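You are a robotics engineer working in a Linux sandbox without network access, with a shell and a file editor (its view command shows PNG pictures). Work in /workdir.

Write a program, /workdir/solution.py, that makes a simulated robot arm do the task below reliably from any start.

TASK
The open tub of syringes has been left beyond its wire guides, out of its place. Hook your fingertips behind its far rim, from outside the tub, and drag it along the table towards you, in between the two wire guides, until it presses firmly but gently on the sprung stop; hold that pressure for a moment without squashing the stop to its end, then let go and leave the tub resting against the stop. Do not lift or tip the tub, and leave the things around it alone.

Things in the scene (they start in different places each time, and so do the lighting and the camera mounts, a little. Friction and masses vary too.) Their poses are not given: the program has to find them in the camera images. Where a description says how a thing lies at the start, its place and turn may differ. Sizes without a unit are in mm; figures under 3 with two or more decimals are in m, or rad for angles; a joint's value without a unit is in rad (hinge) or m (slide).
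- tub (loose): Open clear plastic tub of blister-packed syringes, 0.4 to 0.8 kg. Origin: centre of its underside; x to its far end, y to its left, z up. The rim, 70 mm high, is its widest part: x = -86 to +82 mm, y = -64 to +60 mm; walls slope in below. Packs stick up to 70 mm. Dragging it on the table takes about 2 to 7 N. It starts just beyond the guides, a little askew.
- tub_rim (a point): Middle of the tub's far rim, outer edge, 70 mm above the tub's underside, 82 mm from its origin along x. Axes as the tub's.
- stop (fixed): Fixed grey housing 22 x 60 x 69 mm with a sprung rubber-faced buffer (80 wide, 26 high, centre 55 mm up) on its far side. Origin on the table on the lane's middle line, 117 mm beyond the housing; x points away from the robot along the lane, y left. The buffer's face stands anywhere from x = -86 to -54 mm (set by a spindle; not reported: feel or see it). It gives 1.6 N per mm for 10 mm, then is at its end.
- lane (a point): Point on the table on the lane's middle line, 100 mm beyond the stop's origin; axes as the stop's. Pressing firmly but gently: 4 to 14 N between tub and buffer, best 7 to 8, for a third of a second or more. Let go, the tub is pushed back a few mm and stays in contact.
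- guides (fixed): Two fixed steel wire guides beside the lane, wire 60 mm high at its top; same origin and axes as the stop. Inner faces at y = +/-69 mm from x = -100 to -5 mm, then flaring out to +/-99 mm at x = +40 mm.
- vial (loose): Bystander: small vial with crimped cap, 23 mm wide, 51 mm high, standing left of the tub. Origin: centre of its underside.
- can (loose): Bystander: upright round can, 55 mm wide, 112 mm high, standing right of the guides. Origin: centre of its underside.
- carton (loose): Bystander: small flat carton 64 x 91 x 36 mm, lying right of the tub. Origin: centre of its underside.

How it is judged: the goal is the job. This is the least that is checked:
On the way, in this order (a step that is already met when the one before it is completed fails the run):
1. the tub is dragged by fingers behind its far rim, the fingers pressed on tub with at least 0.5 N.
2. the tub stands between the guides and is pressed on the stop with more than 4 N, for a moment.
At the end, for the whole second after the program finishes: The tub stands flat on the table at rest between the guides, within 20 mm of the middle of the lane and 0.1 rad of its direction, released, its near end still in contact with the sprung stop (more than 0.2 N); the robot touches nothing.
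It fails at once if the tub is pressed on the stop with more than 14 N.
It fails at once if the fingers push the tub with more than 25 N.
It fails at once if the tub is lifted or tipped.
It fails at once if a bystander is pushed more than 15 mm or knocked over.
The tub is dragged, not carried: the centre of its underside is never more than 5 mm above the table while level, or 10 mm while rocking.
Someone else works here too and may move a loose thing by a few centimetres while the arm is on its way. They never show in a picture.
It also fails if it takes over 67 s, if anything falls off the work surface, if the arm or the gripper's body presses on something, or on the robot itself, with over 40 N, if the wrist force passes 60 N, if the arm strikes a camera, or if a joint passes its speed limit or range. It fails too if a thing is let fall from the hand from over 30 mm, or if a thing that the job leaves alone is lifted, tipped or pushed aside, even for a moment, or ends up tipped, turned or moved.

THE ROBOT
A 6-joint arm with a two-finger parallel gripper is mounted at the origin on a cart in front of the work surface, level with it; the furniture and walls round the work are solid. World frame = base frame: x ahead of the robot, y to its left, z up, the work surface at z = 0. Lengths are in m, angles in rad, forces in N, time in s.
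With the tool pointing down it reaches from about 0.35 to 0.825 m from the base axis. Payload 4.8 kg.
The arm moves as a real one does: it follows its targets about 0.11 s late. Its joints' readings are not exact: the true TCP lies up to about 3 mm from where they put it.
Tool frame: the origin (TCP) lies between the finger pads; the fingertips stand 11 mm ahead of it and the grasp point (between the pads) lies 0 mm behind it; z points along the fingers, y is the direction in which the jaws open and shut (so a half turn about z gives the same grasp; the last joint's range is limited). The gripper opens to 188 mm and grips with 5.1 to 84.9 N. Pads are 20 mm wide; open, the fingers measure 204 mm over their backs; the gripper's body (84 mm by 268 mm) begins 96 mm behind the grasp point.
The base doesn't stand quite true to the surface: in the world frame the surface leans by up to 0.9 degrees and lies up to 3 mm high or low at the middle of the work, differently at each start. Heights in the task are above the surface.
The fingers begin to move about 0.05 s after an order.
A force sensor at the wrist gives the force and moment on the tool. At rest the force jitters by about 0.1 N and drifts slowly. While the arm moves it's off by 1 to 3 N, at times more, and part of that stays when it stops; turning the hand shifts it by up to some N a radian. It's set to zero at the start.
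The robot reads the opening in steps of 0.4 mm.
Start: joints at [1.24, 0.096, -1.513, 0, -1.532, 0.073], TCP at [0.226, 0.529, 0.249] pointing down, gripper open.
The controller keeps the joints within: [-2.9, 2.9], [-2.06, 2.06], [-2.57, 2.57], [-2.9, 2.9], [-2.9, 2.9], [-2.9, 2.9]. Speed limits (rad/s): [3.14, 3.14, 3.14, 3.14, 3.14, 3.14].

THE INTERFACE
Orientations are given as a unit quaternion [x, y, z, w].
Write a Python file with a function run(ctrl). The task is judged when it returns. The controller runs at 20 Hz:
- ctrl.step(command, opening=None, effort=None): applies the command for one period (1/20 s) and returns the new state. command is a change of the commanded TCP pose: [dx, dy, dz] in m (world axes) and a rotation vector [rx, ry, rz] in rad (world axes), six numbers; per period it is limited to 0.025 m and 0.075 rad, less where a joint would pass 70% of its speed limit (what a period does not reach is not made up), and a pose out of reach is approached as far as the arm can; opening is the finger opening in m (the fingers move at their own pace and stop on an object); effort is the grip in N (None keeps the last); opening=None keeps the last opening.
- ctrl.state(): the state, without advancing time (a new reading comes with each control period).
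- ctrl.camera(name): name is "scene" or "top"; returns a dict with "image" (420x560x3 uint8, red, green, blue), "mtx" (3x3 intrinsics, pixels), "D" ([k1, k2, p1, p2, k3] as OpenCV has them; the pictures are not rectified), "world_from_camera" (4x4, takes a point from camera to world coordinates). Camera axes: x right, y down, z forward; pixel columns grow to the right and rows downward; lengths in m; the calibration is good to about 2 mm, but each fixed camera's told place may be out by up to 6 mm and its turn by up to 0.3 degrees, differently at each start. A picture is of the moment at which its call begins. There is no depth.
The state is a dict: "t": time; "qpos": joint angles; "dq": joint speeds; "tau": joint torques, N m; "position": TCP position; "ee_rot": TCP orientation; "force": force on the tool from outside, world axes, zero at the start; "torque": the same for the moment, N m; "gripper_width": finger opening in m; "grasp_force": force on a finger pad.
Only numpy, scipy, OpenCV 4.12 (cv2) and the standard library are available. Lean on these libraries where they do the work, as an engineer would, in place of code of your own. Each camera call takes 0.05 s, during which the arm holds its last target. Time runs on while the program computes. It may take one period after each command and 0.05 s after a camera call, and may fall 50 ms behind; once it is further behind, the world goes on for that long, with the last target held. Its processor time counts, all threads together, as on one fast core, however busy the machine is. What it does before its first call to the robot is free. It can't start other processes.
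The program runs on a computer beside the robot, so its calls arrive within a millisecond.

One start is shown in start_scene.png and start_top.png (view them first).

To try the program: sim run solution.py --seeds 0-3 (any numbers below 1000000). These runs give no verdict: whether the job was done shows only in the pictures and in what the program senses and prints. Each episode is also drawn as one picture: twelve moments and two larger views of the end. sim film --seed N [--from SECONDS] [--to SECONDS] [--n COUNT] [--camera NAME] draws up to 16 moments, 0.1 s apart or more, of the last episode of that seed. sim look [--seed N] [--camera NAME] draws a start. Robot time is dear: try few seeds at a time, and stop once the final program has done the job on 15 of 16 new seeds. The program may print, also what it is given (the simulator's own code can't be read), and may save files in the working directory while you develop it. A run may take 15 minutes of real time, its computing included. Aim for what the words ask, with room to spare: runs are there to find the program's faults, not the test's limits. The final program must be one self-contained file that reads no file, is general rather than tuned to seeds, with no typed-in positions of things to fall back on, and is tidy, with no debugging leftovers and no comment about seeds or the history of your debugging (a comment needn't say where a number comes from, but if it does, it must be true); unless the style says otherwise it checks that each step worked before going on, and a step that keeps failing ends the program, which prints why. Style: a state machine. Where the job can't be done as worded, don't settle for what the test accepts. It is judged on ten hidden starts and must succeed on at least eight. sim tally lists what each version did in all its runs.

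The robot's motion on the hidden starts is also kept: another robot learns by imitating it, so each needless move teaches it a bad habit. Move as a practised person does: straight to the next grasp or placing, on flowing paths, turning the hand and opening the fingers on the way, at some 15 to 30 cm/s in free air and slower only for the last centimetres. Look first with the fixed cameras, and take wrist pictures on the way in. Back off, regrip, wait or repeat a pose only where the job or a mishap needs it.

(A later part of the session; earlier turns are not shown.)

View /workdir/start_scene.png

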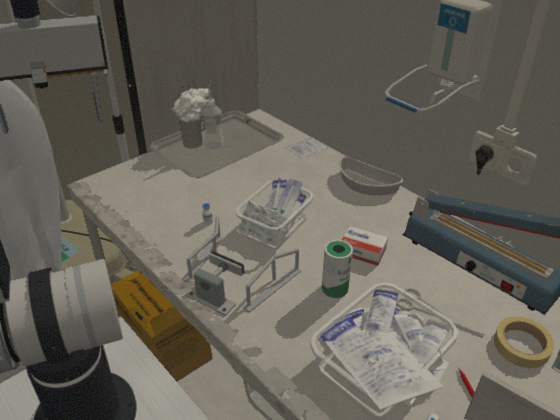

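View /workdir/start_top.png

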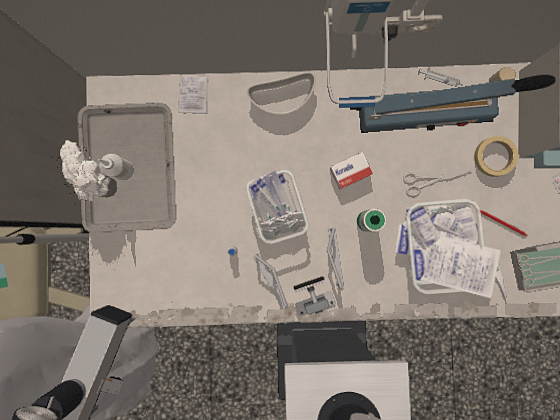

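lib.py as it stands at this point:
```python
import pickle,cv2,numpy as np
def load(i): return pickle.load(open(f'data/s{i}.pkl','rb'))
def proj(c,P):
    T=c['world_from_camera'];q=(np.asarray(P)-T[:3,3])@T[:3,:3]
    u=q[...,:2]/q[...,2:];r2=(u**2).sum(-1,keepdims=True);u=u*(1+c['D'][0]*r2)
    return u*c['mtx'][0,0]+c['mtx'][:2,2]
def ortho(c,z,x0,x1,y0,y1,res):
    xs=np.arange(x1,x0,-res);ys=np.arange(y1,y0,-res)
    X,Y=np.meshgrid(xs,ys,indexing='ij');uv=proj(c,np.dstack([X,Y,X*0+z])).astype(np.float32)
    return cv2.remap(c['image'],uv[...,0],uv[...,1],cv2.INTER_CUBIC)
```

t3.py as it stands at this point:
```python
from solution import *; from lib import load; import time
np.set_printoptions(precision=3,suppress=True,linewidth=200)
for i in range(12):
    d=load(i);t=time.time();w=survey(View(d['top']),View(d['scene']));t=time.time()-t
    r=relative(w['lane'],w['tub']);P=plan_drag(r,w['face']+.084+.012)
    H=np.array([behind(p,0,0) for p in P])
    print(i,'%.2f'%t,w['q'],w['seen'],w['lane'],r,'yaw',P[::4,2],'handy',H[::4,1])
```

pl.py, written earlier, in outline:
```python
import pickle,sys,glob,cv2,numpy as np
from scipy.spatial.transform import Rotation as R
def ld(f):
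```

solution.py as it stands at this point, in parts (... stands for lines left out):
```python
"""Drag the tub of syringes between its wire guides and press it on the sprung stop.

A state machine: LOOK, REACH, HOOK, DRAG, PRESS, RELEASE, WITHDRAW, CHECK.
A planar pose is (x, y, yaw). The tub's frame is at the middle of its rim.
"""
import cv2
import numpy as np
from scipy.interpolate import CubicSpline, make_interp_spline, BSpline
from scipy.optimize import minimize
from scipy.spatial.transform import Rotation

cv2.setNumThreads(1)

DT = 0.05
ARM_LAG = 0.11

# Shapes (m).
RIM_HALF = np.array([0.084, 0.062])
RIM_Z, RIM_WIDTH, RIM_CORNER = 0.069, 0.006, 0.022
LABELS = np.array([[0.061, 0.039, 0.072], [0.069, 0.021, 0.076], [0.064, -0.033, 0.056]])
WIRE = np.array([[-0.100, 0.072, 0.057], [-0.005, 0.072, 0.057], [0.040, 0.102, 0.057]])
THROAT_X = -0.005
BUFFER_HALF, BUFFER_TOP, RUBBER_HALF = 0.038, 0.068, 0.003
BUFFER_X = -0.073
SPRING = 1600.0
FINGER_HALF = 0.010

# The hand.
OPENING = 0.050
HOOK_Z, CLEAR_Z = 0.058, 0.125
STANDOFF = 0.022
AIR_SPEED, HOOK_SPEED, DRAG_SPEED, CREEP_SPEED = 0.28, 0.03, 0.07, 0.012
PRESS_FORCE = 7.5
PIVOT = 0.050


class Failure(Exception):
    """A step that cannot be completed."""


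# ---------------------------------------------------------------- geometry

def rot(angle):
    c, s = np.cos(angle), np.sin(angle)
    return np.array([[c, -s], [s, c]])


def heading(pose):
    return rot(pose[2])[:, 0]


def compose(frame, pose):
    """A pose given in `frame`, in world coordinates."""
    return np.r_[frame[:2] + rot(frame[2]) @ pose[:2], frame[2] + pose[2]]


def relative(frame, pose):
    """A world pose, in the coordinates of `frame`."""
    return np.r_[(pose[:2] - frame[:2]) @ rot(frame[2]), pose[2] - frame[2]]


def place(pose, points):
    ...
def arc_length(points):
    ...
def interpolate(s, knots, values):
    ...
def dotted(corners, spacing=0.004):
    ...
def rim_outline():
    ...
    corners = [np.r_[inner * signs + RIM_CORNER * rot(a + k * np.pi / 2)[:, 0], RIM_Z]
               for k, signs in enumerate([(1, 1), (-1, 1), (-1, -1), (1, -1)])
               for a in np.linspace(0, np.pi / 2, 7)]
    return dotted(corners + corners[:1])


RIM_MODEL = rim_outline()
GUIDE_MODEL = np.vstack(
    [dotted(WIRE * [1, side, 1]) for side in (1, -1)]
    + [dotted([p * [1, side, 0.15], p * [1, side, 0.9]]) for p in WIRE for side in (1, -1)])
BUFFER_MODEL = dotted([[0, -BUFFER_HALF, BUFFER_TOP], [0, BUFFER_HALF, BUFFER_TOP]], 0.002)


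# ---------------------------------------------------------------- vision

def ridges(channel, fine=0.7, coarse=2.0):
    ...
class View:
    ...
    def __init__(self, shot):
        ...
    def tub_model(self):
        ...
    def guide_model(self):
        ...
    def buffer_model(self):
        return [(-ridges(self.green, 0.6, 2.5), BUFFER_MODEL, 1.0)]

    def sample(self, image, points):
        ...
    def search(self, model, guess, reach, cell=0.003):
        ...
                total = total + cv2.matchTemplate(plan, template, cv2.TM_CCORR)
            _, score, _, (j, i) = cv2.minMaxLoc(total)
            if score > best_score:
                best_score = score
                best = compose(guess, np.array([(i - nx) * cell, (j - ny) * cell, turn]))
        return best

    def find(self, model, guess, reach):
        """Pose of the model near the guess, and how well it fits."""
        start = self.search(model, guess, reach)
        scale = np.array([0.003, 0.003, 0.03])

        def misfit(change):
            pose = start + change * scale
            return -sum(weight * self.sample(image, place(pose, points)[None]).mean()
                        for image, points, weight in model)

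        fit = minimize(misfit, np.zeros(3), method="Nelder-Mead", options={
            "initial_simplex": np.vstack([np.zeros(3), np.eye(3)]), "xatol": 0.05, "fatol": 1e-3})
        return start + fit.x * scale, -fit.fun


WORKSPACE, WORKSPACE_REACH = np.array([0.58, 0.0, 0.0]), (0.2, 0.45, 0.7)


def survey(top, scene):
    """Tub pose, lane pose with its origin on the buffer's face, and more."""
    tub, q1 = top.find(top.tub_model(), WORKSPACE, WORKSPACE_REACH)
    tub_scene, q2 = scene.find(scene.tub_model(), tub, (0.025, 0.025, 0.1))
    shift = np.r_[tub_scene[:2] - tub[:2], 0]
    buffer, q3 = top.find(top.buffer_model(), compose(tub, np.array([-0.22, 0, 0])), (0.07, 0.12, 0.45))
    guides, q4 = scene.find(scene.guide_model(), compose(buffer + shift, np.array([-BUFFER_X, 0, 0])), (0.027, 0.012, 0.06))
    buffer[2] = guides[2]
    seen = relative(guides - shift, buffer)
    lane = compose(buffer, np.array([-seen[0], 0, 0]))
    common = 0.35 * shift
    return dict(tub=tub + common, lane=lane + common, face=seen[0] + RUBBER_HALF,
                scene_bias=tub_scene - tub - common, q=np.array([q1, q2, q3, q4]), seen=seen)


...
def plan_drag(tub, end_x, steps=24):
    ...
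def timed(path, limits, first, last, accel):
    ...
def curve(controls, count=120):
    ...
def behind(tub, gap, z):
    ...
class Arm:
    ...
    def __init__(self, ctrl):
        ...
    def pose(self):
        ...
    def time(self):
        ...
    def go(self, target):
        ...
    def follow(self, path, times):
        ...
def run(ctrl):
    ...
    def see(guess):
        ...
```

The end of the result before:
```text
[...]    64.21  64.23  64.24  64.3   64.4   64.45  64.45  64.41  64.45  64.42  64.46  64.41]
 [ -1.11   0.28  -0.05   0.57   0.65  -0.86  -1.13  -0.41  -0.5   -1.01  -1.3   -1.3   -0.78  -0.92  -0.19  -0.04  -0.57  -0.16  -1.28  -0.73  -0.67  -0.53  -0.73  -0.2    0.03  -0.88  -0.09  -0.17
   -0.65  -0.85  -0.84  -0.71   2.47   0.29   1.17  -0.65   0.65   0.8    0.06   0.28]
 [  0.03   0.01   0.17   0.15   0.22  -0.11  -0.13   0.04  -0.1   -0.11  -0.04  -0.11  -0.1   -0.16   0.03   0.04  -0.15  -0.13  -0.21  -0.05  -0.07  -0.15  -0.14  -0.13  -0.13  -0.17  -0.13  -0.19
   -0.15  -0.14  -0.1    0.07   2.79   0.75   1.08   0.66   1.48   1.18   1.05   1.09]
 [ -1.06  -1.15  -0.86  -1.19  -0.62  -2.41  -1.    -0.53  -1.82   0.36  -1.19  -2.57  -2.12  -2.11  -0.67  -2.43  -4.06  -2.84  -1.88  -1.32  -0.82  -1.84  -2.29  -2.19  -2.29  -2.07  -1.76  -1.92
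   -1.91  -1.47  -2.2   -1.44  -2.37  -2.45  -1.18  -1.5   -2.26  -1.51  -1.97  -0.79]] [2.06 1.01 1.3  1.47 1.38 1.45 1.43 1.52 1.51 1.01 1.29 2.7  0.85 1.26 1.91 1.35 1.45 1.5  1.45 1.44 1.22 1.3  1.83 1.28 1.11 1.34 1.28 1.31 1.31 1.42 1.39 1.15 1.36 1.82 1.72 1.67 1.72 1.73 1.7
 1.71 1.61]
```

```bash
cd /workdir; cat > edit.py <<'E'
s=open('solution.py').read()
head=s[:s.index('class Failure')]
geo=s[s.index('# ---------------------------------------------------------------- geometry'):s.index('WORKSPACE, WORKSPACE_REACH')]
head='''"""Drag the tub of syringes between its wire guides and press it on the sprung stop.

A state machine: LOOK, REACH, HOOK, DRAG, PRESS, HOLD, RELEASE, WITHDRAW, CHECK, with
RECOVER after a mishap. Units are m, rad, N and s. A planar pose is (x, y, yaw) and a hand
pose is (x, y, z, yaw). The tub's frame is at the middle of its rim; the lane's is the stop's.
"""
import cv2
import numpy as np
from scipy.integrate import cumulative_trapezoid
from scipy.interpolate import BSpline
from scipy.optimize import least_squares, minimize
from scipy.spatial.transform import Rotation

cv2.setNumThreads(1)

DT = 0.05
MAX_ATTEMPTS = 3

# Shapes.
RIM_HALF = np.array([0.084, 0.062])
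RIM_Z, RIM_WIDTH, RIM_CORNER = 0.070, 0.006, 0.022
LABELS = np.array([[0.061, 0.039, 0.072], [0.069, 0.021, 0.076], [0.064, -0.033, 0.056]])
WIRE = np.array([[-0.100, 0.072, 0.056], [-0.005, 0.072, 0.056], [0.040, 0.102, 0.056]])
WIRE_RADIUS = 0.003
BUFFER_HALF, BUFFER_TOP, RUBBER_HALF = 0.038, 0.068, 0.003
BUFFER_MID_X = -0.073       # middle of the rubber, with the spindle half way
FINGER_HALF = 0.010
SENSOR_LEVER = 0.222        # from the wrist sensor down to where the fingers meet the rim

# Vision.
WORKSPACE, WORKSPACE_REACH = np.array([0.58, 0.0, 0.0]), (0.22, 0.45, 0.7)
MIN_FIT = 0.35
SCENE_WEIGHT = 0.35         # the oblique camera's say where the two cameras disagree

# Motion.
OPENING = 0.050
HOOK_Z, CLEAR_Z = 0.056, 0.125
STANDOFF = 0.024            # gap between fingers and rim on the way down
AIR_SPEED, LOW_SPEED, DRAG_SPEED, TOUCH_SPEED, CREEP_SPEED = 0.28, 0.06, 0.09, 0.03, 0.015
AIR_ACCEL, DRAG_ACCEL = 0.6, 0.2
CREEP_GAP = 0.012           # the tub creeps from this far before the buffer
PIVOT, MAX_DRIFT = 0.045, 0.12

# Forces.
TOUCH_FORCE, PRESS_FORCE, MAX_PUSH, BUMP_FORCE = 0.5, 7.2, 13.5, 8.0
HOLD_TIME = 0.6


class Mishap(Exception):
    """A step that did not work."""


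'''
tail='''class Layout:
    """Where the tub, the lane and the buffer's face are, from both fixed cameras.

    The top view places the tub against the buffer. The oblique view shows the wires better and
    still sees the tub when the arm is over it, so it gives the lane's direction and follows the tub.
    """

    def __init__(self, top, scene):
        tub = top.find("tub", top.tub_model(), WORKSPACE, WORKSPACE_REACH)
        tub_oblique = scene.find("tub", scene.tub_model(), tub, (0.03, 0.03, 0.1))
        disagreement = np.r_[tub_oblique[:2] - tub[:2], 0]
        buffer = top.find("buffer", top.buffer_model(), ahead(tub, -0.22), (0.07, 0.12, 0.45))
        guides = scene.find("guides", scene.guide_model(),
                            ahead(buffer + disagreement, -BUFFER_MID_X), (0.027, 0.012, 0.06))
        buffer[2] = guides[2]
        rubber_x = relative(guides - disagreement, buffer)[0]
        self.face_x = rubber_x + RUBBER_HALF
        self.lane = ahead(buffer, -rubber_x) + SCENE_WEIGHT * disagreement
        self.tub = tub + SCENE_WEIGHT * disagreement
        self.oblique_bias = tub_oblique - self.tub

    @property
    def docked(self):
        """Pose of the tub when it just touches the buffer."""
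        return ahead(self.lane, self.face_x + RIM_HALF[0])

    def track(self, scene, guess, reach=(0.07, 0.07, 0.4)):
        """The tub's pose in a new oblique picture."""
        found = scene.find("tub", scene.tub_model(), guess + self.oblique_bias, reach)
        return found - self.oblique_bias


# ---------------------------------------------------------------- planning

def curve(controls, count=150):
    """A smooth path from the first to the last control point."""
    degree = min(3, len(controls) - 1)
    knots = np.r_[[0] * degree, np.linspace(0, 1, len(controls) - degree + 1), [1] * degree]
    return BSpline(knots, np.array(controls), degree)(np.linspace(0, 1, count))


def timed(path, limits, first, last, accel):
    """Times for the hand poses of a path, from speed `first` to `last`, slowing for bends."""
    steps = np.diff(path * [1, 1, 1, 0.05], axis=0)
    ds = np.maximum(np.linalg.norm(steps, axis=1), 1e-9)
    bend = np.linalg.norm(np.diff(steps / ds[:, None], axis=0), axis=1) / ds[1:]
    v = np.minimum(limits, np.r_[first, np.sqrt(accel / (bend + 1e-6)), last])
    for i in range(len(ds)):
        v[i + 1] = min(v[i + 1], np.sqrt(v[i] ** 2 + 2 * accel * ds[i]))
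    for i in reversed(range(len(ds))):
        v[i] = min(v[i], np.sqrt(v[i + 1] ** 2 + 2 * accel * ds[i]))
    return np.r_[0, np.cumsum(2 * ds / (v[1:] + v[:-1]))]


def behind(tub, gap, z):
    """Hand pose with the fingers `gap` behind the tub's far rim."""
    x, y, yaw = ahead(tub, RIM_HALF[0] + FINGER_HALF + gap)
    return np.array([x, y, z, yaw])


def plan_reach(start, velocity, tub):
    """An arc from the moving hand, over the tub and down behind its far rim."""
    over = behind(tub, STANDOFF, min(start[2], CLEAR_Z + 0.02))
    path = curve([start, start + 0.08 * velocity + 0.05 * (over - start), over,
                  behind(tub, STANDOFF, CLEAR_Z - 0.025), behind(tub, STANDOFF, HOOK_Z + 0.015),
                  behind(tub, STANDOFF, HOOK_Z), behind(tub, STANDOFF - 0.008, HOOK_Z)])
    limits = np.interp(path[:, 2], [HOOK_Z, CLEAR_Z + 0.03], [LOW_SPEED, AIR_SPEED])
    return path, timed(path, limits, np.linalg.norm(velocity[:3]), TOUCH_SPEED, AIR_ACCEL)


def guide_clearance(poses):
    """For tub poses in the lane's frame, the gap between the rim and each guide."""
    x, y, yaw = poses.T[:, :, None, None]
    dx, dy = WIRE_POINTS[..., 0] - x, WIRE_POINTS[..., 1] - y
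    local = np.stack([dx * np.cos(yaw) + dy * np.sin(yaw), dy * np.cos(yaw) - dx * np.sin(yaw)], -1)
    out = np.abs(local) - (RIM_HALF - RIM_CORNER)
    distance = np.linalg.norm(np.maximum(out, 0), axis=-1) + np.minimum(out.max(-1), 0)
    return distance.min(-1) - RIM_CORNER - WIRE_RADIUS


def plan_drag(tub, end_x, count=30):
    """Tub poses in the lane's frame that bring it square onto the middle line at end_x.

    Pushed from behind by two fingers, the tub steers like a cart with an axle PIVOT ahead of its
    middle, and can also drift sideways a little. The plan turns as little as clears the guides.
    """
    axle = ahead(tub, -PIVOT)
    x = np.linspace(axle[0], end_x - PIVOT, count)
    yaw_basis, drift_basis = curve(np.eye(6), count), curve(np.eye(3), count)

    def poses(p):
        yaw = yaw_basis @ np.r_[tub[2], p[:4], 0]
        y = axle[1] + cumulative_trapezoid(np.tan(yaw + drift_basis @ p[4:]), x, initial=0)
        return np.c_[x + PIVOT * np.cos(yaw), y + PIVOT * np.sin(yaw), yaw]

    def costs(p):
        path = poses(p)
        turns = np.diff(path[:, 2])
        return np.r_[turns / 0.06, np.diff(turns, prepend=0, append=0) / 0.03, p[4:] / 0.3,
                     np.minimum(guide_clearance(path) - 0.004, 0).ravel() / 0.003,
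                     path[-1, 1] / 0.002]

    bound = np.r_[[0.8] * 4, [MAX_DRIFT] * 3]
    fit = least_squares(costs, np.zeros(7), bounds=(-bound, bound), ftol=1e-3, max_nfev=12)
    return poses(fit.x)


# ---------------------------------------------------------------- the arm

class Arm:
    """Commands hand poses with the fingers pointing down, and reads the wrist sensor."""

    def __init__(self, ctrl):
        self.ctrl = ctrl
        self.state = ctrl.state()
        self.attitude = Rotation.from_quat(self.state["ee_rot"])
        self.target = self.pose
        self.velocity = np.zeros(4)

    @property
    def pose(self):
        x, y, _ = Rotation.from_quat(self.state["ee_rot"]).apply([1, 0, 0])
        return np.r_[self.state["position"], np.arctan2(y, x)]

    @property
    def push(self):
        """Force of the fingers on the rim, from the wrist moment, which is steadier than the force."""
        return -self.state["torque"][:2] @ rot(self.target[3])[:, 1] / SENSOR_LEVER

    def look(self, camera="scene"):
        return View(self.ctrl.camera(camera))

    def go(self, target):
        """One control period towards a hand pose."""
        move = target - self.target
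        move /= max(1, np.linalg.norm(move[:3]) / 0.024, abs(move[3]) / 0.07)
        attitude = Rotation.from_euler("xz", [np.pi, self.target[3] + move[3]])
        turn = (attitude * self.attitude.inv()).as_rotvec()
        self.state = self.ctrl.step(np.r_[move[:3], turn], opening=OPENING)
        self.attitude, self.target, self.velocity = attitude, self.target + move, move / DT

    def pull(self, speed):
        """One control period along the hand's own axis; a positive speed is towards the robot."""
        self.go(self.target - np.r_[rot(self.target[3])[:, 0], 0, 0] * speed * DT)

    def follow(self, path, times):
        """Moves along a timed path, yielding after each period; catches up gently after a picture."""
        start, t = self.ctrl.state()["t"], 0.0
        while t < times[-1] - DT / 2:
            t += np.clip(self.ctrl.state()["t"] - start + DT - t, DT, 1.4 * DT)
            self.go(interpolate(t, times, path))
            yield t


# ---------------------------------------------------------------- the job

class Job:
    """Each state is a method that returns the next state, or None when the job is done."""

    def __init__(self, ctrl):
        self.arm = Arm(ctrl)
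        self.layout = None
        self.idle_push = 0.0        # reading with the fingers free
        self.drag_push = 0.0        # reading with the tub sliding freely
        self.contact_depth = 0.0    # where the hand was when the tub met the buffer

    def depth(self):
        """How far the hand has come down the lane."""
        return -relative(self.layout.lane, self.arm.pose[[0, 1, 3]])[0]

    def tub_moved(self):
        """Takes a picture; if the tub is not where it was, notes its new place."""
        tub = self.layout.track(self.arm.look(), self.layout.tub)
        change = relative(self.layout.tub, tub)
        moved = np.hypot(*change[:2]) > 0.004 or abs(change[2]) > 0.05
        if moved:
            self.layout.tub = tub
        return moved

    def look(self):
        self.layout = Layout(self.arm.look("top"), self.arm.look("scene"))
        return self.reach

    def reach(self):
        """Flies to behind the far rim, checking on the way that the tub has not been moved."""
        arm = self.arm
        path, times = plan_reach(arm.target, arm.velocity, self.layout.tub)
        last_look = times[np.argmax(path[:, 2] < CLEAR_Z)]
        looks = [t for t in (last_look - 1.5, last_look - 1.0, last_look - 0.5, last_look) if t > 0.1]
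        for t in arm.follow(path, times):
            if looks and t >= looks[0]:
                del looks[0]
                if self.tub_moved():
                    return self.reach
            if arm.target[2] < CLEAR_Z and arm.state["force"][2] > BUMP_FORCE:
                raise Mishap("the fingers met something on the way down")
        return self.hook

    def hook(self):
        """Closes the gap to the rim until the fingers feel it."""
        arm = self.arm
        pushes = []
        for _ in range(int(0.04 / (TOUCH_SPEED * DT))):
            arm.pull(TOUCH_SPEED)
            pushes.append(arm.push)
            if len(pushes) > 4:
                self.idle_push = np.median(pushes[:-2])
                if min(pushes[-2:]) > self.idle_push + TOUCH_FORCE:
                    return self.drag
        raise Mishap("the fingers did not find the rim")

    def drag(self):
        """Steers the tub between the guides, to just short of the buffer."""
        arm, layout = self.arm, self.layout
        lead = relative(arm.pose[[0, 1, 3]], arm.target[[0, 1, 3]])[0]
        tub = ahead(layout.tub, -0.002 - TOUCH_SPEED * 0.11)
        grip = relative(tub, arm.target[[0, 1, 3]])
        end_x = layout.face_x + RIM_HALF[0] + CREEP_GAP
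        start = relative(layout.lane, tub)
        if start[0] > end_x + 0.01:
            hands = [compose(compose(layout.lane, pose), grip) for pose in plan_drag(start, end_x)]
            path = np.insert(hands, 2, arm.target[2], axis=1)
            for _ in arm.follow(path, timed(path, DRAG_SPEED, TOUCH_SPEED, CREEP_SPEED, DRAG_ACCEL)):
                if arm.push - self.idle_push > MAX_PUSH:
                    raise Mishap("the tub is caught on something")
        layout.tub = layout.track(arm.look(), ahead(layout.docked, CREEP_GAP))
        off = relative(layout.docked, layout.tub)
        if abs(off[0]) > 0.035 or abs(off[1]) > 0.015 or abs(off[2]) > 0.2:
            raise Mishap("the tub did not follow the fingers in between the guides")
        return self.press

    def press(self):
        """Creeps on to the buffer until the push exceeds the sliding friction by PRESS_FORCE."""
        arm = self.arm
        sliding, load = [], 0.0
        for _ in range(int(6 / DT)):
            arm.pull(np.clip(0.005 * (PRESS_FORCE - load), 0.003, CREEP_SPEED))
            if load < 2 * TOUCH_FORCE:
                sliding.append(arm.push)
                self.drag_push = np.median(sliding[-12:])
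                self.contact_depth = self.depth()
            load = arm.push - self.drag_push
            if load > PRESS_FORCE - 0.3 or arm.push - self.idle_push > MAX_PUSH:
                return self.hold
            if self.depth() - self.contact_depth > 0.007:
                break
        raise Mishap("the buffer did not push back as it should")

    def hold(self):
        arm = self.arm
        loads = []
        for _ in range(round(HOLD_TIME / DT)):
            arm.pull(0)
            loads.append(arm.push - self.drag_push)
        print(f"held {np.median(loads):.1f} N on the stop, "
              f"beyond {self.drag_push - self.idle_push:.1f} N of sliding friction")
        if np.median(loads) < 4.0:
            raise Mishap("the pressure on the stop did not last")
        return self.release

    def release(self):
        """Eases off slowly, so that the spring does not throw the tub clear of the buffer."""
        arm = self.arm
        for _ in range(int(4 / DT)):
            arm.pull(-np.interp(arm.push - self.idle_push, [2, 6], [0.008, 0.02]))
            if self.depth() < self.contact_depth - 0.001 and arm.push - self.idle_push < 1.0:
                return self.withdraw
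        raise Mishap("the fingers did not come free of the tub")

    def rise(self, back, up=CLEAR_Z):
        """Backs away from the rim and lifts the fingers above the tub."""
        arm = self.arm
        clear = arm.target + np.r_[rot(arm.target[3])[:, 0] * back, 0, 0]
        path = curve([arm.target, clear, np.r_[clear[:2], max(up, clear[2] + 0.01), clear[3]]])
        for _ in arm.follow(path, timed(path, AIR_SPEED, CREEP_SPEED, 0, AIR_ACCEL)):
            pass

    def withdraw(self):
        self.rise(0.03)
        return self.check

    def check(self):
        layout = self.layout
        layout.tub = layout.track(self.arm.look(), layout.docked)
        off = relative(layout.docked, layout.tub)
        if off[0] > 0.008 or abs(off[1]) > 0.018 or abs(off[2]) > 0.1:
            raise Mishap("the tub is not resting square against the stop")
        print("the tub rests against the stop")

    def recover(self):
        """Gets clear of the tub and finds it again."""
        if self.layout is None:
            return self.look
        if self.arm.target[2] < CLEAR_Z - 0.005:
            self.rise(0.015)
        self.arm.pull(0)
        self.layout.tub = self.layout.track(self.arm.look(), self.layout.tub, (0.15, 0.1, 0.6))
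        return self.reach


def run(ctrl):
    job = Job(ctrl)
    state, mishaps = job.look, 0
    while state:
        try:
            state = state()
        except Mishap as mishap:
            mishaps += 1
            print(f"{state.__name__}: {mishap}")
            if mishaps == MAX_ATTEMPTS:
                print("giving up")
                if job.arm.target[2] < CLEAR_Z - 0.005:
                    job.rise(0.015)
                return
            state = job.recover
'''
geo=geo.replace('''def heading(pose):
    return rot(pose[2])[:, 0]


''','').replace('''def relative(''','''def ahead(pose, distance):
    """The pose moved along its own x axis."""
    return compose(pose, np.array([distance, 0, 0]))


def relative(''').replace('''GUIDE_MODEL = np.vstack(
    [dotted(WIRE * [1, side, 1]) for side in (1, -1)]
''','''WIRE_POINTS = np.array([dotted(WIRE * [1, side, 1]) for side in (1, -1)])
GUIDE_MODEL = np.vstack(
    list(WIRE_POINTS)
''').replace('''def find(self, model, guess, reach):
        """Pose of the model near the guess, and how well it fits."""''','''def find(self, name, model, guess, reach):
        """Pose of the model near the guess."""''').replace('''        return start + fit.x * scale, -fit.fun
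''','''        if -fit.fun < MIN_FIT:
            raise Mishap(f"cannot make out the {name}")
        return start + fit.x * scale
''').replace('return [(-ridges(self.green, 0.6, 2.5), BUFFER_MODEL, 1.0)]','return [(-ridges(self.green, 0.6, 2.5), BUFFER_MODEL, 1.3)]')
open('solution.py','w').write(head+geo+tail)
E
python3 edit.py
cat > mkdev.sh <<'E'
sed 's/^        if -fit.fun < MIN_FIT:/        FITS.append(round(float(-fit.fun),2))\n&/' solution.py > dev.py
cat >> dev.py <<'X'

FITS=[]
_run = run
def run(ctrl):
    import pickle, time, functools
    np.set_printoptions(precision=3,suppress=True,linewidth=200)
    class W:
        log=[]; shots=[]; marks=[]
        def state(s): return ctrl.state()
        def step(s,c,**k):
            r=ctrl.step(c,**k); s.log.append(dict(r,cmd=np.array(c))); return r
        def camera(s,n):
            st=ctrl.state(); r=ctrl.camera(n); s.shots.append((st,n,r)); s.log.append(dict(ctrl.state(),cmd=np.zeros(6))); return r
    w=W(); s0=ctrl.state(); J=[]
    def wrap(n):
        f=getattr(Job,n)
        @functools.wraps(f)
        def g(self):
            w.marks.append((ctrl.state()['t'],n)); J[:]=[self]
            if n=='press': self.d0=self.depth()
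            if n=='release': print('creep %.1f compress %.1f'%((self.contact_depth-self.d0)*1e3,(self.depth()-self.contact_depth)*1e3))
            return f(self)
        setattr(Job,n,g)
    for n in 'look reach hook drag press hold release withdraw check recover'.split(): wrap(n)
    tr=Layout.track
    def track(self,*a):
        p=tr(self,*a); print('  t %.2f %s'%(ctrl.state()['t'],w.marks[-1][1]),'tub',relative(self.docked,p),'hand',relative(p,J[0].arm.pose[[0,1,3]]),'z %.3f'%J[0].arm.pose[2]); return p
    Layout.track=track
    try:
        _run(w)
        #EXTRA
    finally:
        print(FITS)
        pickle.dump(dict(s0=s0,log=w.log,shots=w.shots,marks=w.marks),open('data/r_%d.pkl'%(time.time()*1000),'wb'))
X
E
cat > t3.py <<'E'
from solution import *; from lib import load; import time
np.set_printoptions(precision=3,suppress=True,linewidth=200)
def show(r,e):
    t=time.time();P=plan_drag(r,e);t=time.time()-t
    H=np.array([behind(p,0,0) for p in P])
    print(r,'%.3f'%t,'yaw',P[::5,2],'handy',H[::5,1],'end %.4f clr %.4f'%(P[-1,1],guide_clearance(P).min()))
for i in range(12):
    d=load(i);w=Layout(View(d['top']),View(d['scene']))
    show(relative(w.lane,w.tub),w.face_x+.084+.012)
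for r in ([.15,.045,0],[.15,.045,-.15],[.13,.035,-.1],[.12,.01,-.15],[.18,.05,-.2],[.15,.04,.2]): show(np.array(r),.03)
E
python3 t3.py
```

```text
[ 0.151 -0.017  0.031] 0.030 yaw [ 0.031 -0.018 -0.072 -0.093 -0.076 -0.032] handy [-0.014 -0.019 -0.023 -0.022 -0.016 -0.007] end -0.0004 clr 0.0055
[ 0.151  0.015 -0.169] 0.019 yaw [-0.169 -0.039  0.108  0.177  0.156  0.067] handy [-0.001  0.017  0.034  0.038  0.03   0.013] end 0.0008 clr 0.0039
[ 0.144  0.007 -0.118] 0.022 yaw [-0.118 -0.063  0.001  0.035  0.036  0.014] handy [-0.004  0.003  0.01   0.012  0.009  0.004] end -0.0000 clr 0.0036
[ 0.153 -0.014  0.016] 0.022 yaw [ 0.016 -0.003 -0.023 -0.032 -0.027 -0.011] handy [-0.012 -0.013 -0.013 -0.012 -0.008 -0.004] end -0.0001 clr 0.0051
[ 0.139  0.016 -0.09 ] 0.022 yaw [-0.09   0.002  0.104  0.149  0.125  0.052] handy [0.008 0.019 0.03  0.032 0.024 0.01 ] end 0.0005 clr 0.0038
[ 0.154  0.002 -0.009] 0.012 yaw [-0.009 -0.005 -0.001  0.002  0.002  0.001] handy [0.001 0.001 0.001 0.001 0.001 0.   ] end 0.0000 clr 0.0065
[ 0.153 -0.014  0.143] 0.020 yaw [ 0.143  0.041 -0.075 -0.131 -0.117 -0.051] handy [-0.    -0.014 -0.027 -0.03  -0.023 -0.01 ] end -0.0007 clr 0.0042
[ 0.155 -0.    -0.064] 0.014 yaw [-0.064 -0.05  -0.031 -0.017 -0.007 -0.002] handy [-0.006 -0.004 -0.001  0.     0.001  0.001] end 0.0000 clr 0.0053
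[ 0.139 -0.003 -0.145] 0.015 yaw [-0.145 -0.113 -0.071 -0.039 -0.017 -0.004] handy [-0.016 -0.011 -0.005 -0.002  0.     0.001] end 0.0001 clr 0.0055
[ 0.14   0.    -0.074] 0.017 yaw [-0.074 -0.057 -0.034 -0.017 -0.007 -0.001] handy [-0.007 -0.004 -0.001  0.001  0.001  0.001] end 0.0001 clr 0.0045
[ 0.148  0.017 -0.055] 0.021 yaw [-0.055  0.002  0.065  0.092  0.076  0.031] handy [0.011 0.017 0.023 0.023 0.016 0.007] end 0.0001 clr 0.0037
[0.154 0.006 0.023] 0.014 yaw [0.023 0.023 0.021 0.018 0.012 0.004] handy [0.008 0.007 0.006 0.004 0.003 0.001] end 0.0000 clr 0.0063
[0.15  0.045 0.   ] 0.019 yaw [0.    0.198 0.391 0.406 0.275 0.092] handy [0.045 0.068 0.084 0.074 0.046 0.015] end -0.0003 clr 0.0033
[ 0.15   0.045 -0.15 ] 0.022 yaw [-0.15   0.253  0.536  0.482  0.266  0.086] handy [0.031 0.083 0.107 0.084 0.045 0.014] end -0.0002 clr 0.0008
[ 0.13   0.035 -0.1  ] 0.019 yaw [-0.1    0.253  0.499  0.432  0.226  0.072] handy [0.026 0.071 0.093 0.073 0.037 0.012] end -0.0001 clr 0.0016
[ 0.12  0.01 -0.15] 0.018 yaw [-0.15  -0.02   0.12   0.165  0.124  0.044] handy [-0.004  0.014  0.03   0.032  0.022  0.008] end -0.0000 clr 0.0033
[ 0.18  0.05 -0.2 ] 0.018 yaw [-0.2    0.106  0.417  0.485  0.347  0.121] handy [0.031 0.072 0.103 0.094 0.06  0.02 ] end -0.0003 clr 0.0033
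[0.15 0.04 0.2 ] 0.022 yaw [0.2   0.199 0.185 0.154 0.103 0.037] handy [0.059 0.052 0.043 0.033 0.02  0.007] end 0.0001 clr 0.0038
```

```bash
cd /workdir; sh mkdev.sh; python3 - <<'E'
s=open('dev.py').read().replace('''        #EXTRA
''','''        j=J[0];a=j.arm;w.marks.append((ctrl.state()['t'],'probe'))
        for i in range(30): a.pull(0)
        p=curve([a.target,np.r_[a.target[:2],HOOK_Z,a.target[3]],np.r_[a.target[:2]-rot(a.target[3])[:,0]*.02,HOOK_Z,a.target[3]]])
        for _ in a.follow(p,timed(p,.1,0,.01,.4)): pass
        L=[]
        for i in range(80):
            a.pull(.008);L.append([(j.depth()-j.contact_depth)*1e3,a.push-j.idle_push])
            if L[-1][1]>j.drag_push-j.idle_push+5:break
        print(np.round(np.array(L)[-24:].T,1))
''')
open('dev.py','w').write(s)
E
sim run dev.py --seeds 12-15;  python3 pl.py -4 0
```

View /workdir/a.png

```text
seed 12: ran (15.86 s, 0.11 s of it while the program computed)
  peaks (forces smoothed over 0.04 s; joint_speed as a share of its limit): {'wrist_N': 9.32, 'joint_speed': 0.21}
  printed:
      t 1.11 reach tub [0.153 0.011 0.022] hand [-0.221  0.258  0.789] z 0.228
      t 1.61 reach tub [0.153 0.011 0.016] hand [-0.114  0.169  0.534] z 0.198
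      t 2.11 reach tub [0.154 0.011 0.02 ] hand [-0.004  0.088  0.279] z 0.169
      t 2.61 reach tub [0.153 0.01  0.015] hand [0.096 0.014 0.054] z 0.133
      t 5.86 drag tub [ 0.014 -0.001 -0.002] hand [0.094 0.001 0.008] z 0.059
    held 7.2 N on the stop, beyond 1.5 N of sliding friction
    creep 15.9 compress 4.9
      t 9.56 check tub [-0.001 -0.001  0.005] hand [ 0.127  0.    -0.001] z 0.122
    the tub rests against the stop
    [[-3.6 -3.2 -2.8 -2.4 -2.  -1.6 -1.2 -0.8 -0.4 -0.3 -0.3 -0.3 -0.3 -0.3 -0.1  0.2  0.5  0.9  1.3  1.7  2.1  2.4  2.7  3. ]
     [ 0.   0.1  0.1  0.1  0.1  0.1  0.1  0.1  0.   0.2  0.2  0.2  0.2  0.5  2.2  3.2  3.6  4.1  4.6  5.1  5.6  6.   6.3  6.7]]
    [0.85, 0.76, 1.14, 0.72, 0.77, 0.76, 0.76, 0.79, 0.73, 0.81]
seed 13: ran (15.64 s, 0.09 s of it while the program computed)
  peaks (forces smoothed over 0.04 s; joint_speed as a share of its limit): {'wrist_N': 9.56, 'joint_speed': 0.19}
  printed:
      t 0.94 reach tub [0.132 0.018 0.123] hand [-0.222  0.257  0.75 ] z 0.232
      t 1.44 reach tub [0.132 0.018 0.123] hand [-0.113  0.171  0.508] z 0.203
      t 1.94 reach tub [0.133 0.017 0.125] hand [-0.005  0.089  0.265] z 0.174
      t 2.44 reach tub [0.132 0.017 0.114] hand [0.097 0.014 0.056] z 0.138
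      t 5.84 drag tub [ 0.011  0.002 -0.002] hand [ 0.091 -0.002  0.001] z 0.063
    held 7.3 N on the stop, beyond 1.5 N of sliding friction
    creep 11.9 compress 4.5
      t 9.29 check tub [0.002 0.002 0.002] hand [ 0.123 -0.003 -0.004] z 0.125
    the tub rests against the stop
    [[-3.3 -2.9 -2.5 -2.1 -1.7 -1.3 -1.  -0.6 -0.2 -0.  -0.1 -0.1 -0.1 -0.1 -0.1 -0.   0.2  0.6  1.1  1.7  2.2  2.6  3.   3.2]
     [-0.  -0.  -0.  -0.  -0.  -0.  -0.  -0.  -0.   0.2  0.4  0.4  0.4  0.4  0.4  1.6  2.6  2.9  3.7  4.3  5.1  5.7  6.1  6.6]]
    [0.91, 0.7, 0.58, 0.63, 0.7, 0.71, 0.69, 0.71, 0.63, 0.65]
seed 14: ran (15.7 s, 0.1 s of it while the program computed)
  peaks (forces smoothed over 0.04 s; joint_speed as a share of its limit): {'wrist_N': 8.39, 'joint_speed': 0.22}
  printed:
      t 1.15 reach tub [ 0.123  0.002 -0.149] hand [-0.182  0.315  0.747] z 0.223
      t 1.65 reach tub [ 0.123  0.001 -0.147] hand [-0.088  0.212  0.504] z 0.197
      t 2.15 reach tub [ 0.123  0.001 -0.148] hand [0.006 0.113 0.272] z 0.169
      t 2.65 reach tub [ 0.122  0.001 -0.145] hand [0.094 0.022 0.052] z 0.134
      t 5.65 drag tub [0.013 0.001 0.004] hand [0.094 0.001 0.004] z 0.057
    held 7.3 N on the stop, beyond 0.8 N of sliding friction
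    creep 18.0 compress 4.7
      t 9.45 check tub [-0.007 -0.002  0.001] hand [0.13  0.001 0.001] z 0.119
    the tub rests against the stop
    [[-3.8 -3.4 -3.  -2.6 -2.2 -1.8 -1.4 -1.  -0.6 -0.3 -0.5 -0.4 -0.4 -0.3 -0.1  0.3  0.7  1.1  1.4  1.8  2.1  2.5  2.9  3.2]
     [-0.  -0.  -0.  -0.   0.   0.  -0.   0.   0.   0.2  0.   0.1  0.   0.9  1.6  2.1  2.6  3.1  3.7  4.1  4.6  5.1  5.6  6.1]]
    [1.06, 0.61, 1.07, 0.62, 0.6, 0.61, 0.65, 0.66, 0.59, 0.66]
seed 15: ran (15.41 s, 0.11 s of it while the program computed)
  peaks (forces smoothed over 0.04 s; joint_speed as a share of its limit): {'wrist_N': 8.89, 'joint_speed': 0.22}
  printed:
      t 1.26 reach tub [ 0.113 -0.007 -0.154] hand [-0.222  0.256  0.845] z 0.220
      t 1.76 reach tub [ 0.113 -0.007 -0.158] hand [-0.114  0.169  0.576] z 0.194
      t 2.26 reach tub [ 0.113 -0.007 -0.155] hand [-0.004  0.087  0.301] z 0.167
      t 2.76 reach tub [ 0.112 -0.008 -0.155] hand [0.096 0.011 0.052] z 0.133
      t 5.66 drag tub [0.014 0.001 0.002] hand [ 0.093 -0.002 -0.003] z 0.059
    held 7.3 N on the stop, beyond 1.2 N of sliding friction
    creep 13.0 compress 4.8
      t 9.16 check tub [-0.     0.001  0.01 ] hand [ 0.128 -0.004 -0.009] z 0.122
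    the tub rests against the stop
    [[-3.7 -3.3 -2.9 -2.5 -2.1 -1.7 -1.3 -0.9 -0.5 -0.1 -0.3 -0.2 -0.2 -0.2 -0.1  0.   0.4  0.8  1.2  1.6  1.9  2.3  2.7  3. ]
     [ 0.  -0.  -0.  -0.   0.  -0.  -0.  -0.  -0.   0.2  0.  -0.   0.   0.2  0.6  2.3  2.6  3.2  3.7  4.2  4.7  5.3  5.8  6.3]]
    [0.68, 0.78, 0.56, 0.64, 0.8, 0.79, 0.84, 0.88, 0.89, 0.91]
seed 12 drawn, picture: /workdir/pics/film_18_12.png
seed 13 drawn, picture: /workdir/pics/film_18_13.png
seed 14 drawn, picture: /workdir/pics/film_18_14.png
seed 15 drawn, picture: /workdir/pics/film_18_15.png
4 run
```

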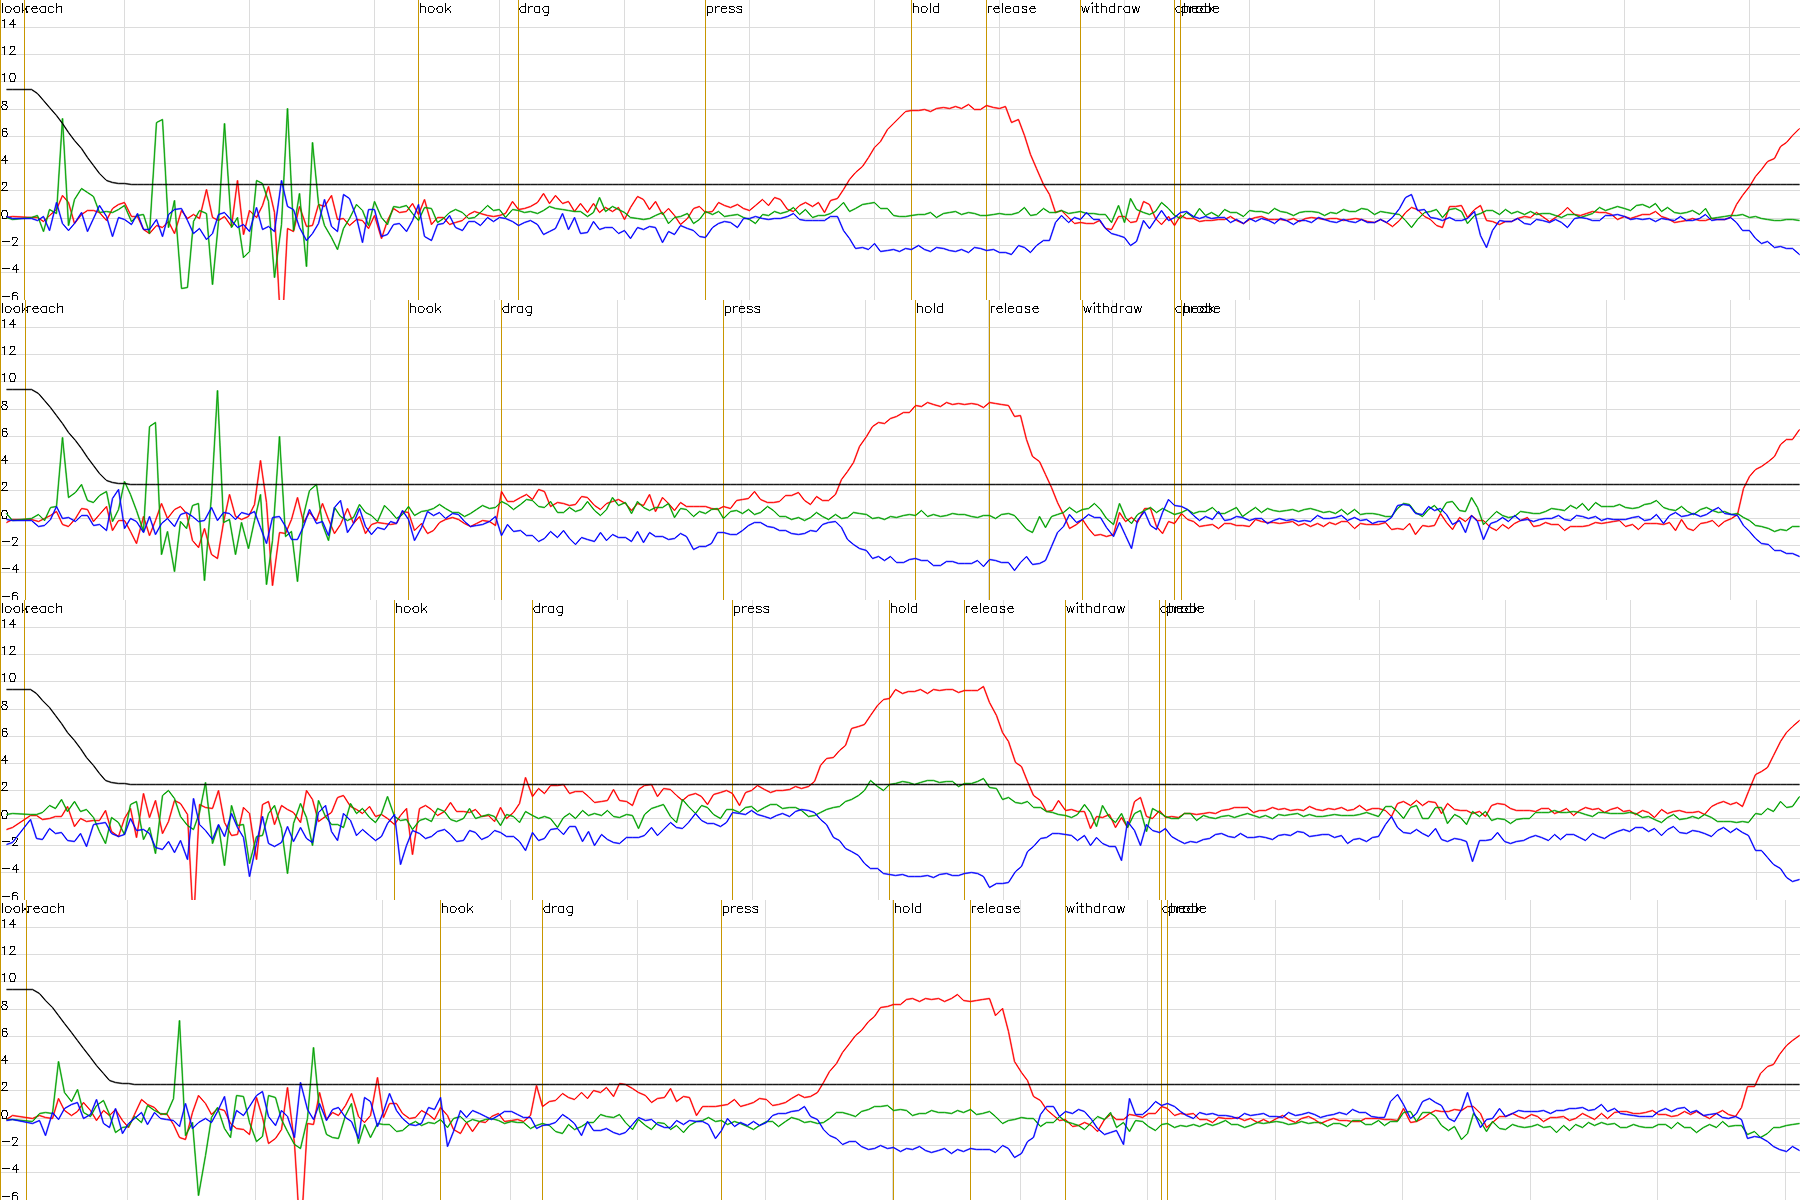

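```bash
cd /workdir; cat > t6.py <<'E'
from pl import *
np.set_printoptions(precision=0,suppress=True,linewidth=250)
for f in sorted(glob.glob('data/r_*'))[-2:]:
    d,t,p,F,c,yaw,g=ld(f);k=t<3.8
    print(np.c_[t[1:]*100,np.linalg.norm(g('cmd')[1:,:3],axis=1)*2e4,np.linalg.norm(np.diff(p,axis=0),axis=1)/np.diff(t)*1e3,p[1:,2]*1e3,np.linalg.norm(F[1:],axis=1)][k[1:]].T.astype(int).tolist(),sep='\n')
E
python3 t6.py | sed 's/\], /\n/g'; cat > t7.py <<'E'
from pl import *
d=pickle.load(open(sorted(glob.glob('data/r_*'))[-1],'rb'))
cv2.imwrite('b.png',np.hstack([cv2.resize(s[2]['image'][90:300,170:380,::-1],None,fx=3,fy=3,interpolation=cv2.INTER_CUBIC) for s in d['shots'][-3:]]))
E
python3 t7.py
```

View /workdir/b.png

```text
[[10, 24, 29, 34, 39, 44, 49, 54, 59, 64, 69, 74, 79, 84, 89, 94, 99, 104, 109, 114, 119, 124, 129, 134, 139, 144, 149, 154, 159, 164, 169, 174, 179, 184, 189, 194, 199, 204, 209, 214, 219, 224, 229, 234, 239, 244, 249, 254, 259, 264, 269, 274, 279, 284, 289, 294, 299, 304, 309, 314, 319, 324, 329, 334, 339, 344, 349, 354, 359, 364, 369, 374, 379
[0, 28, 33, 74, 105, 134, 164, 192, 225, 254, 274, 278, 278, 278, 278, 0, 390, 390, 334, 278, 278, 278, 278, 278, 278, 0, 390, 390, 334, 278, 278, 278, 278, 278, 278, 0, 390, 386, 320, 258, 249, 240, 229, 204, 174, 0, 194, 142, 125, 136, 143, 128, 114, 102, 91, 82, 73, 64, 59, 47, 30, 30, 30, 30, 30, 30, 30, 30, 30, 30, 30, 30, 30
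[3, 1, 6, 19, 48, 84, 113, 143, 171, 198, 222, 248, 267, 276, 281, 282, 266, 225, 214, 328, 373, 356, 275, 258, 257, 255, 234, 213, 251, 298, 364, 348, 321, 269, 261, 262, 225, 182, 257, 304, 360, 331, 302, 232, 216, 202, 149, 77, 104, 142, 131, 105, 126, 142, 133, 116, 103, 91, 79, 102, 104, 76, 65, 22, 22, 26, 27, 26, 28, 27, 28, 28, 28
[242, 242, 242, 243, 244, 244, 244, 243, 242, 242, 241, 240, 238, 235, 232, 228, 225, 223, 220, 217, 214, 211, 208, 205, 203, 200, 197, 196, 193, 190, 186, 183, 180, 177, 174, 170, 168, 166, 163, 158, 153, 149, 145, 141, 137, 133, 129, 126, 122, 116, 110, 106, 100, 93, 86, 80, 75, 71, 67, 62, 58, 57, 58, 59, 60, 60, 61, 61, 61, 62, 62, 62, 62
[1, 0, 1, 1, 1, 1, 1, 1, 2, 1, 2, 0, 1, 1, 1, 1, 1, 1, 2, 2, 1, 3, 3, 2, 3, 1, 3, 8, 1, 2, 2, 2, 3, 1, 1, 1, 5, 3, 1, 2, 2, 2, 4, 1, 1, 2, 3, 1, 0, 1, 2, 1, 1, 1, 1, 1, 1, 1, 1, 0, 3, 2, 2, 1, 1, 1, 1, 1, 1, 1, 1, 1, 1]]
[[10, 25, 30, 35, 40, 45, 50, 55, 60, 65, 70, 75, 80, 85, 90, 95, 100, 105, 110, 115, 120, 125, 130, 135, 140, 145, 150, 155, 160, 165, 170, 175, 180, 185, 190, 195, 200, 205, 210, 215, 220, 225, 230, 235, 240, 245, 250, 255, 260, 265, 270, 275, 280, 285, 290, 295, 300, 305, 310, 315, 320, 325, 330, 335, 340, 345, 350, 355, 360, 365, 370, 375
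[0, 30, 30, 75, 103, 133, 165, 194, 224, 252, 273, 278, 278, 278, 278, 278, 278, 278, 278, 278, 278, 0, 390, 390, 334, 278, 278, 278, 278, 278, 278, 0, 390, 390, 334, 278, 278, 278, 278, 278, 278, 0, 388, 376, 310, 250, 243, 234, 224, 197, 167, 0, 184, 134, 123, 135, 141, 126, 113, 101, 90, 81, 72, 62, 59, 43, 30, 30, 30, 30, 30, 30
[0, 0, 4, 18, 31, 33, 117, 152, 173, 207, 229, 251, 268, 276, 278, 279, 279, 279, 278, 278, 276, 274, 265, 216, 211, 363, 377, 343, 255, 257, 260, 263, 248, 211, 222, 331, 375, 345, 282, 260, 259, 258, 230, 209, 262, 283, 342, 304, 293, 239, 207, 196, 137, 80, 116, 147, 113, 108, 134, 143, 127, 110, 98, 88, 78, 88, 109, 69, 39, 24, 20, 19
[246, 246, 246, 246, 247, 247, 247, 246, 244, 243, 241, 239, 237, 235, 232, 230, 228, 225, 223, 221, 219, 218, 217, 216, 213, 209, 205, 201, 199, 196, 194, 191, 189, 188, 185, 181, 178, 175, 172, 170, 167, 164, 161, 160, 156, 152, 148, 144, 141, 137, 133, 129, 125, 123, 118, 112, 107, 102, 96, 88, 82, 77, 72, 67, 64, 60, 56, 54, 55, 56, 57, 57
[0, 0, 0, 1, 0, 4, 2, 1, 2, 1, 0, 1, 1, 0, 1, 1, 1, 0, 1, 1, 1, 0, 0, 1, 7, 2, 0, 5, 2, 0, 1, 1, 1, 1, 1, 1, 2, 2, 2, 2, 1, 2, 3, 9, 0, 5, 2, 1, 1, 1, 0, 2, 2, 1, 1, 3, 0, 2, 1, 0, 0, 0, 0, 0, 0, 1, 2, 1, 1, 0, 1, 0]]
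```

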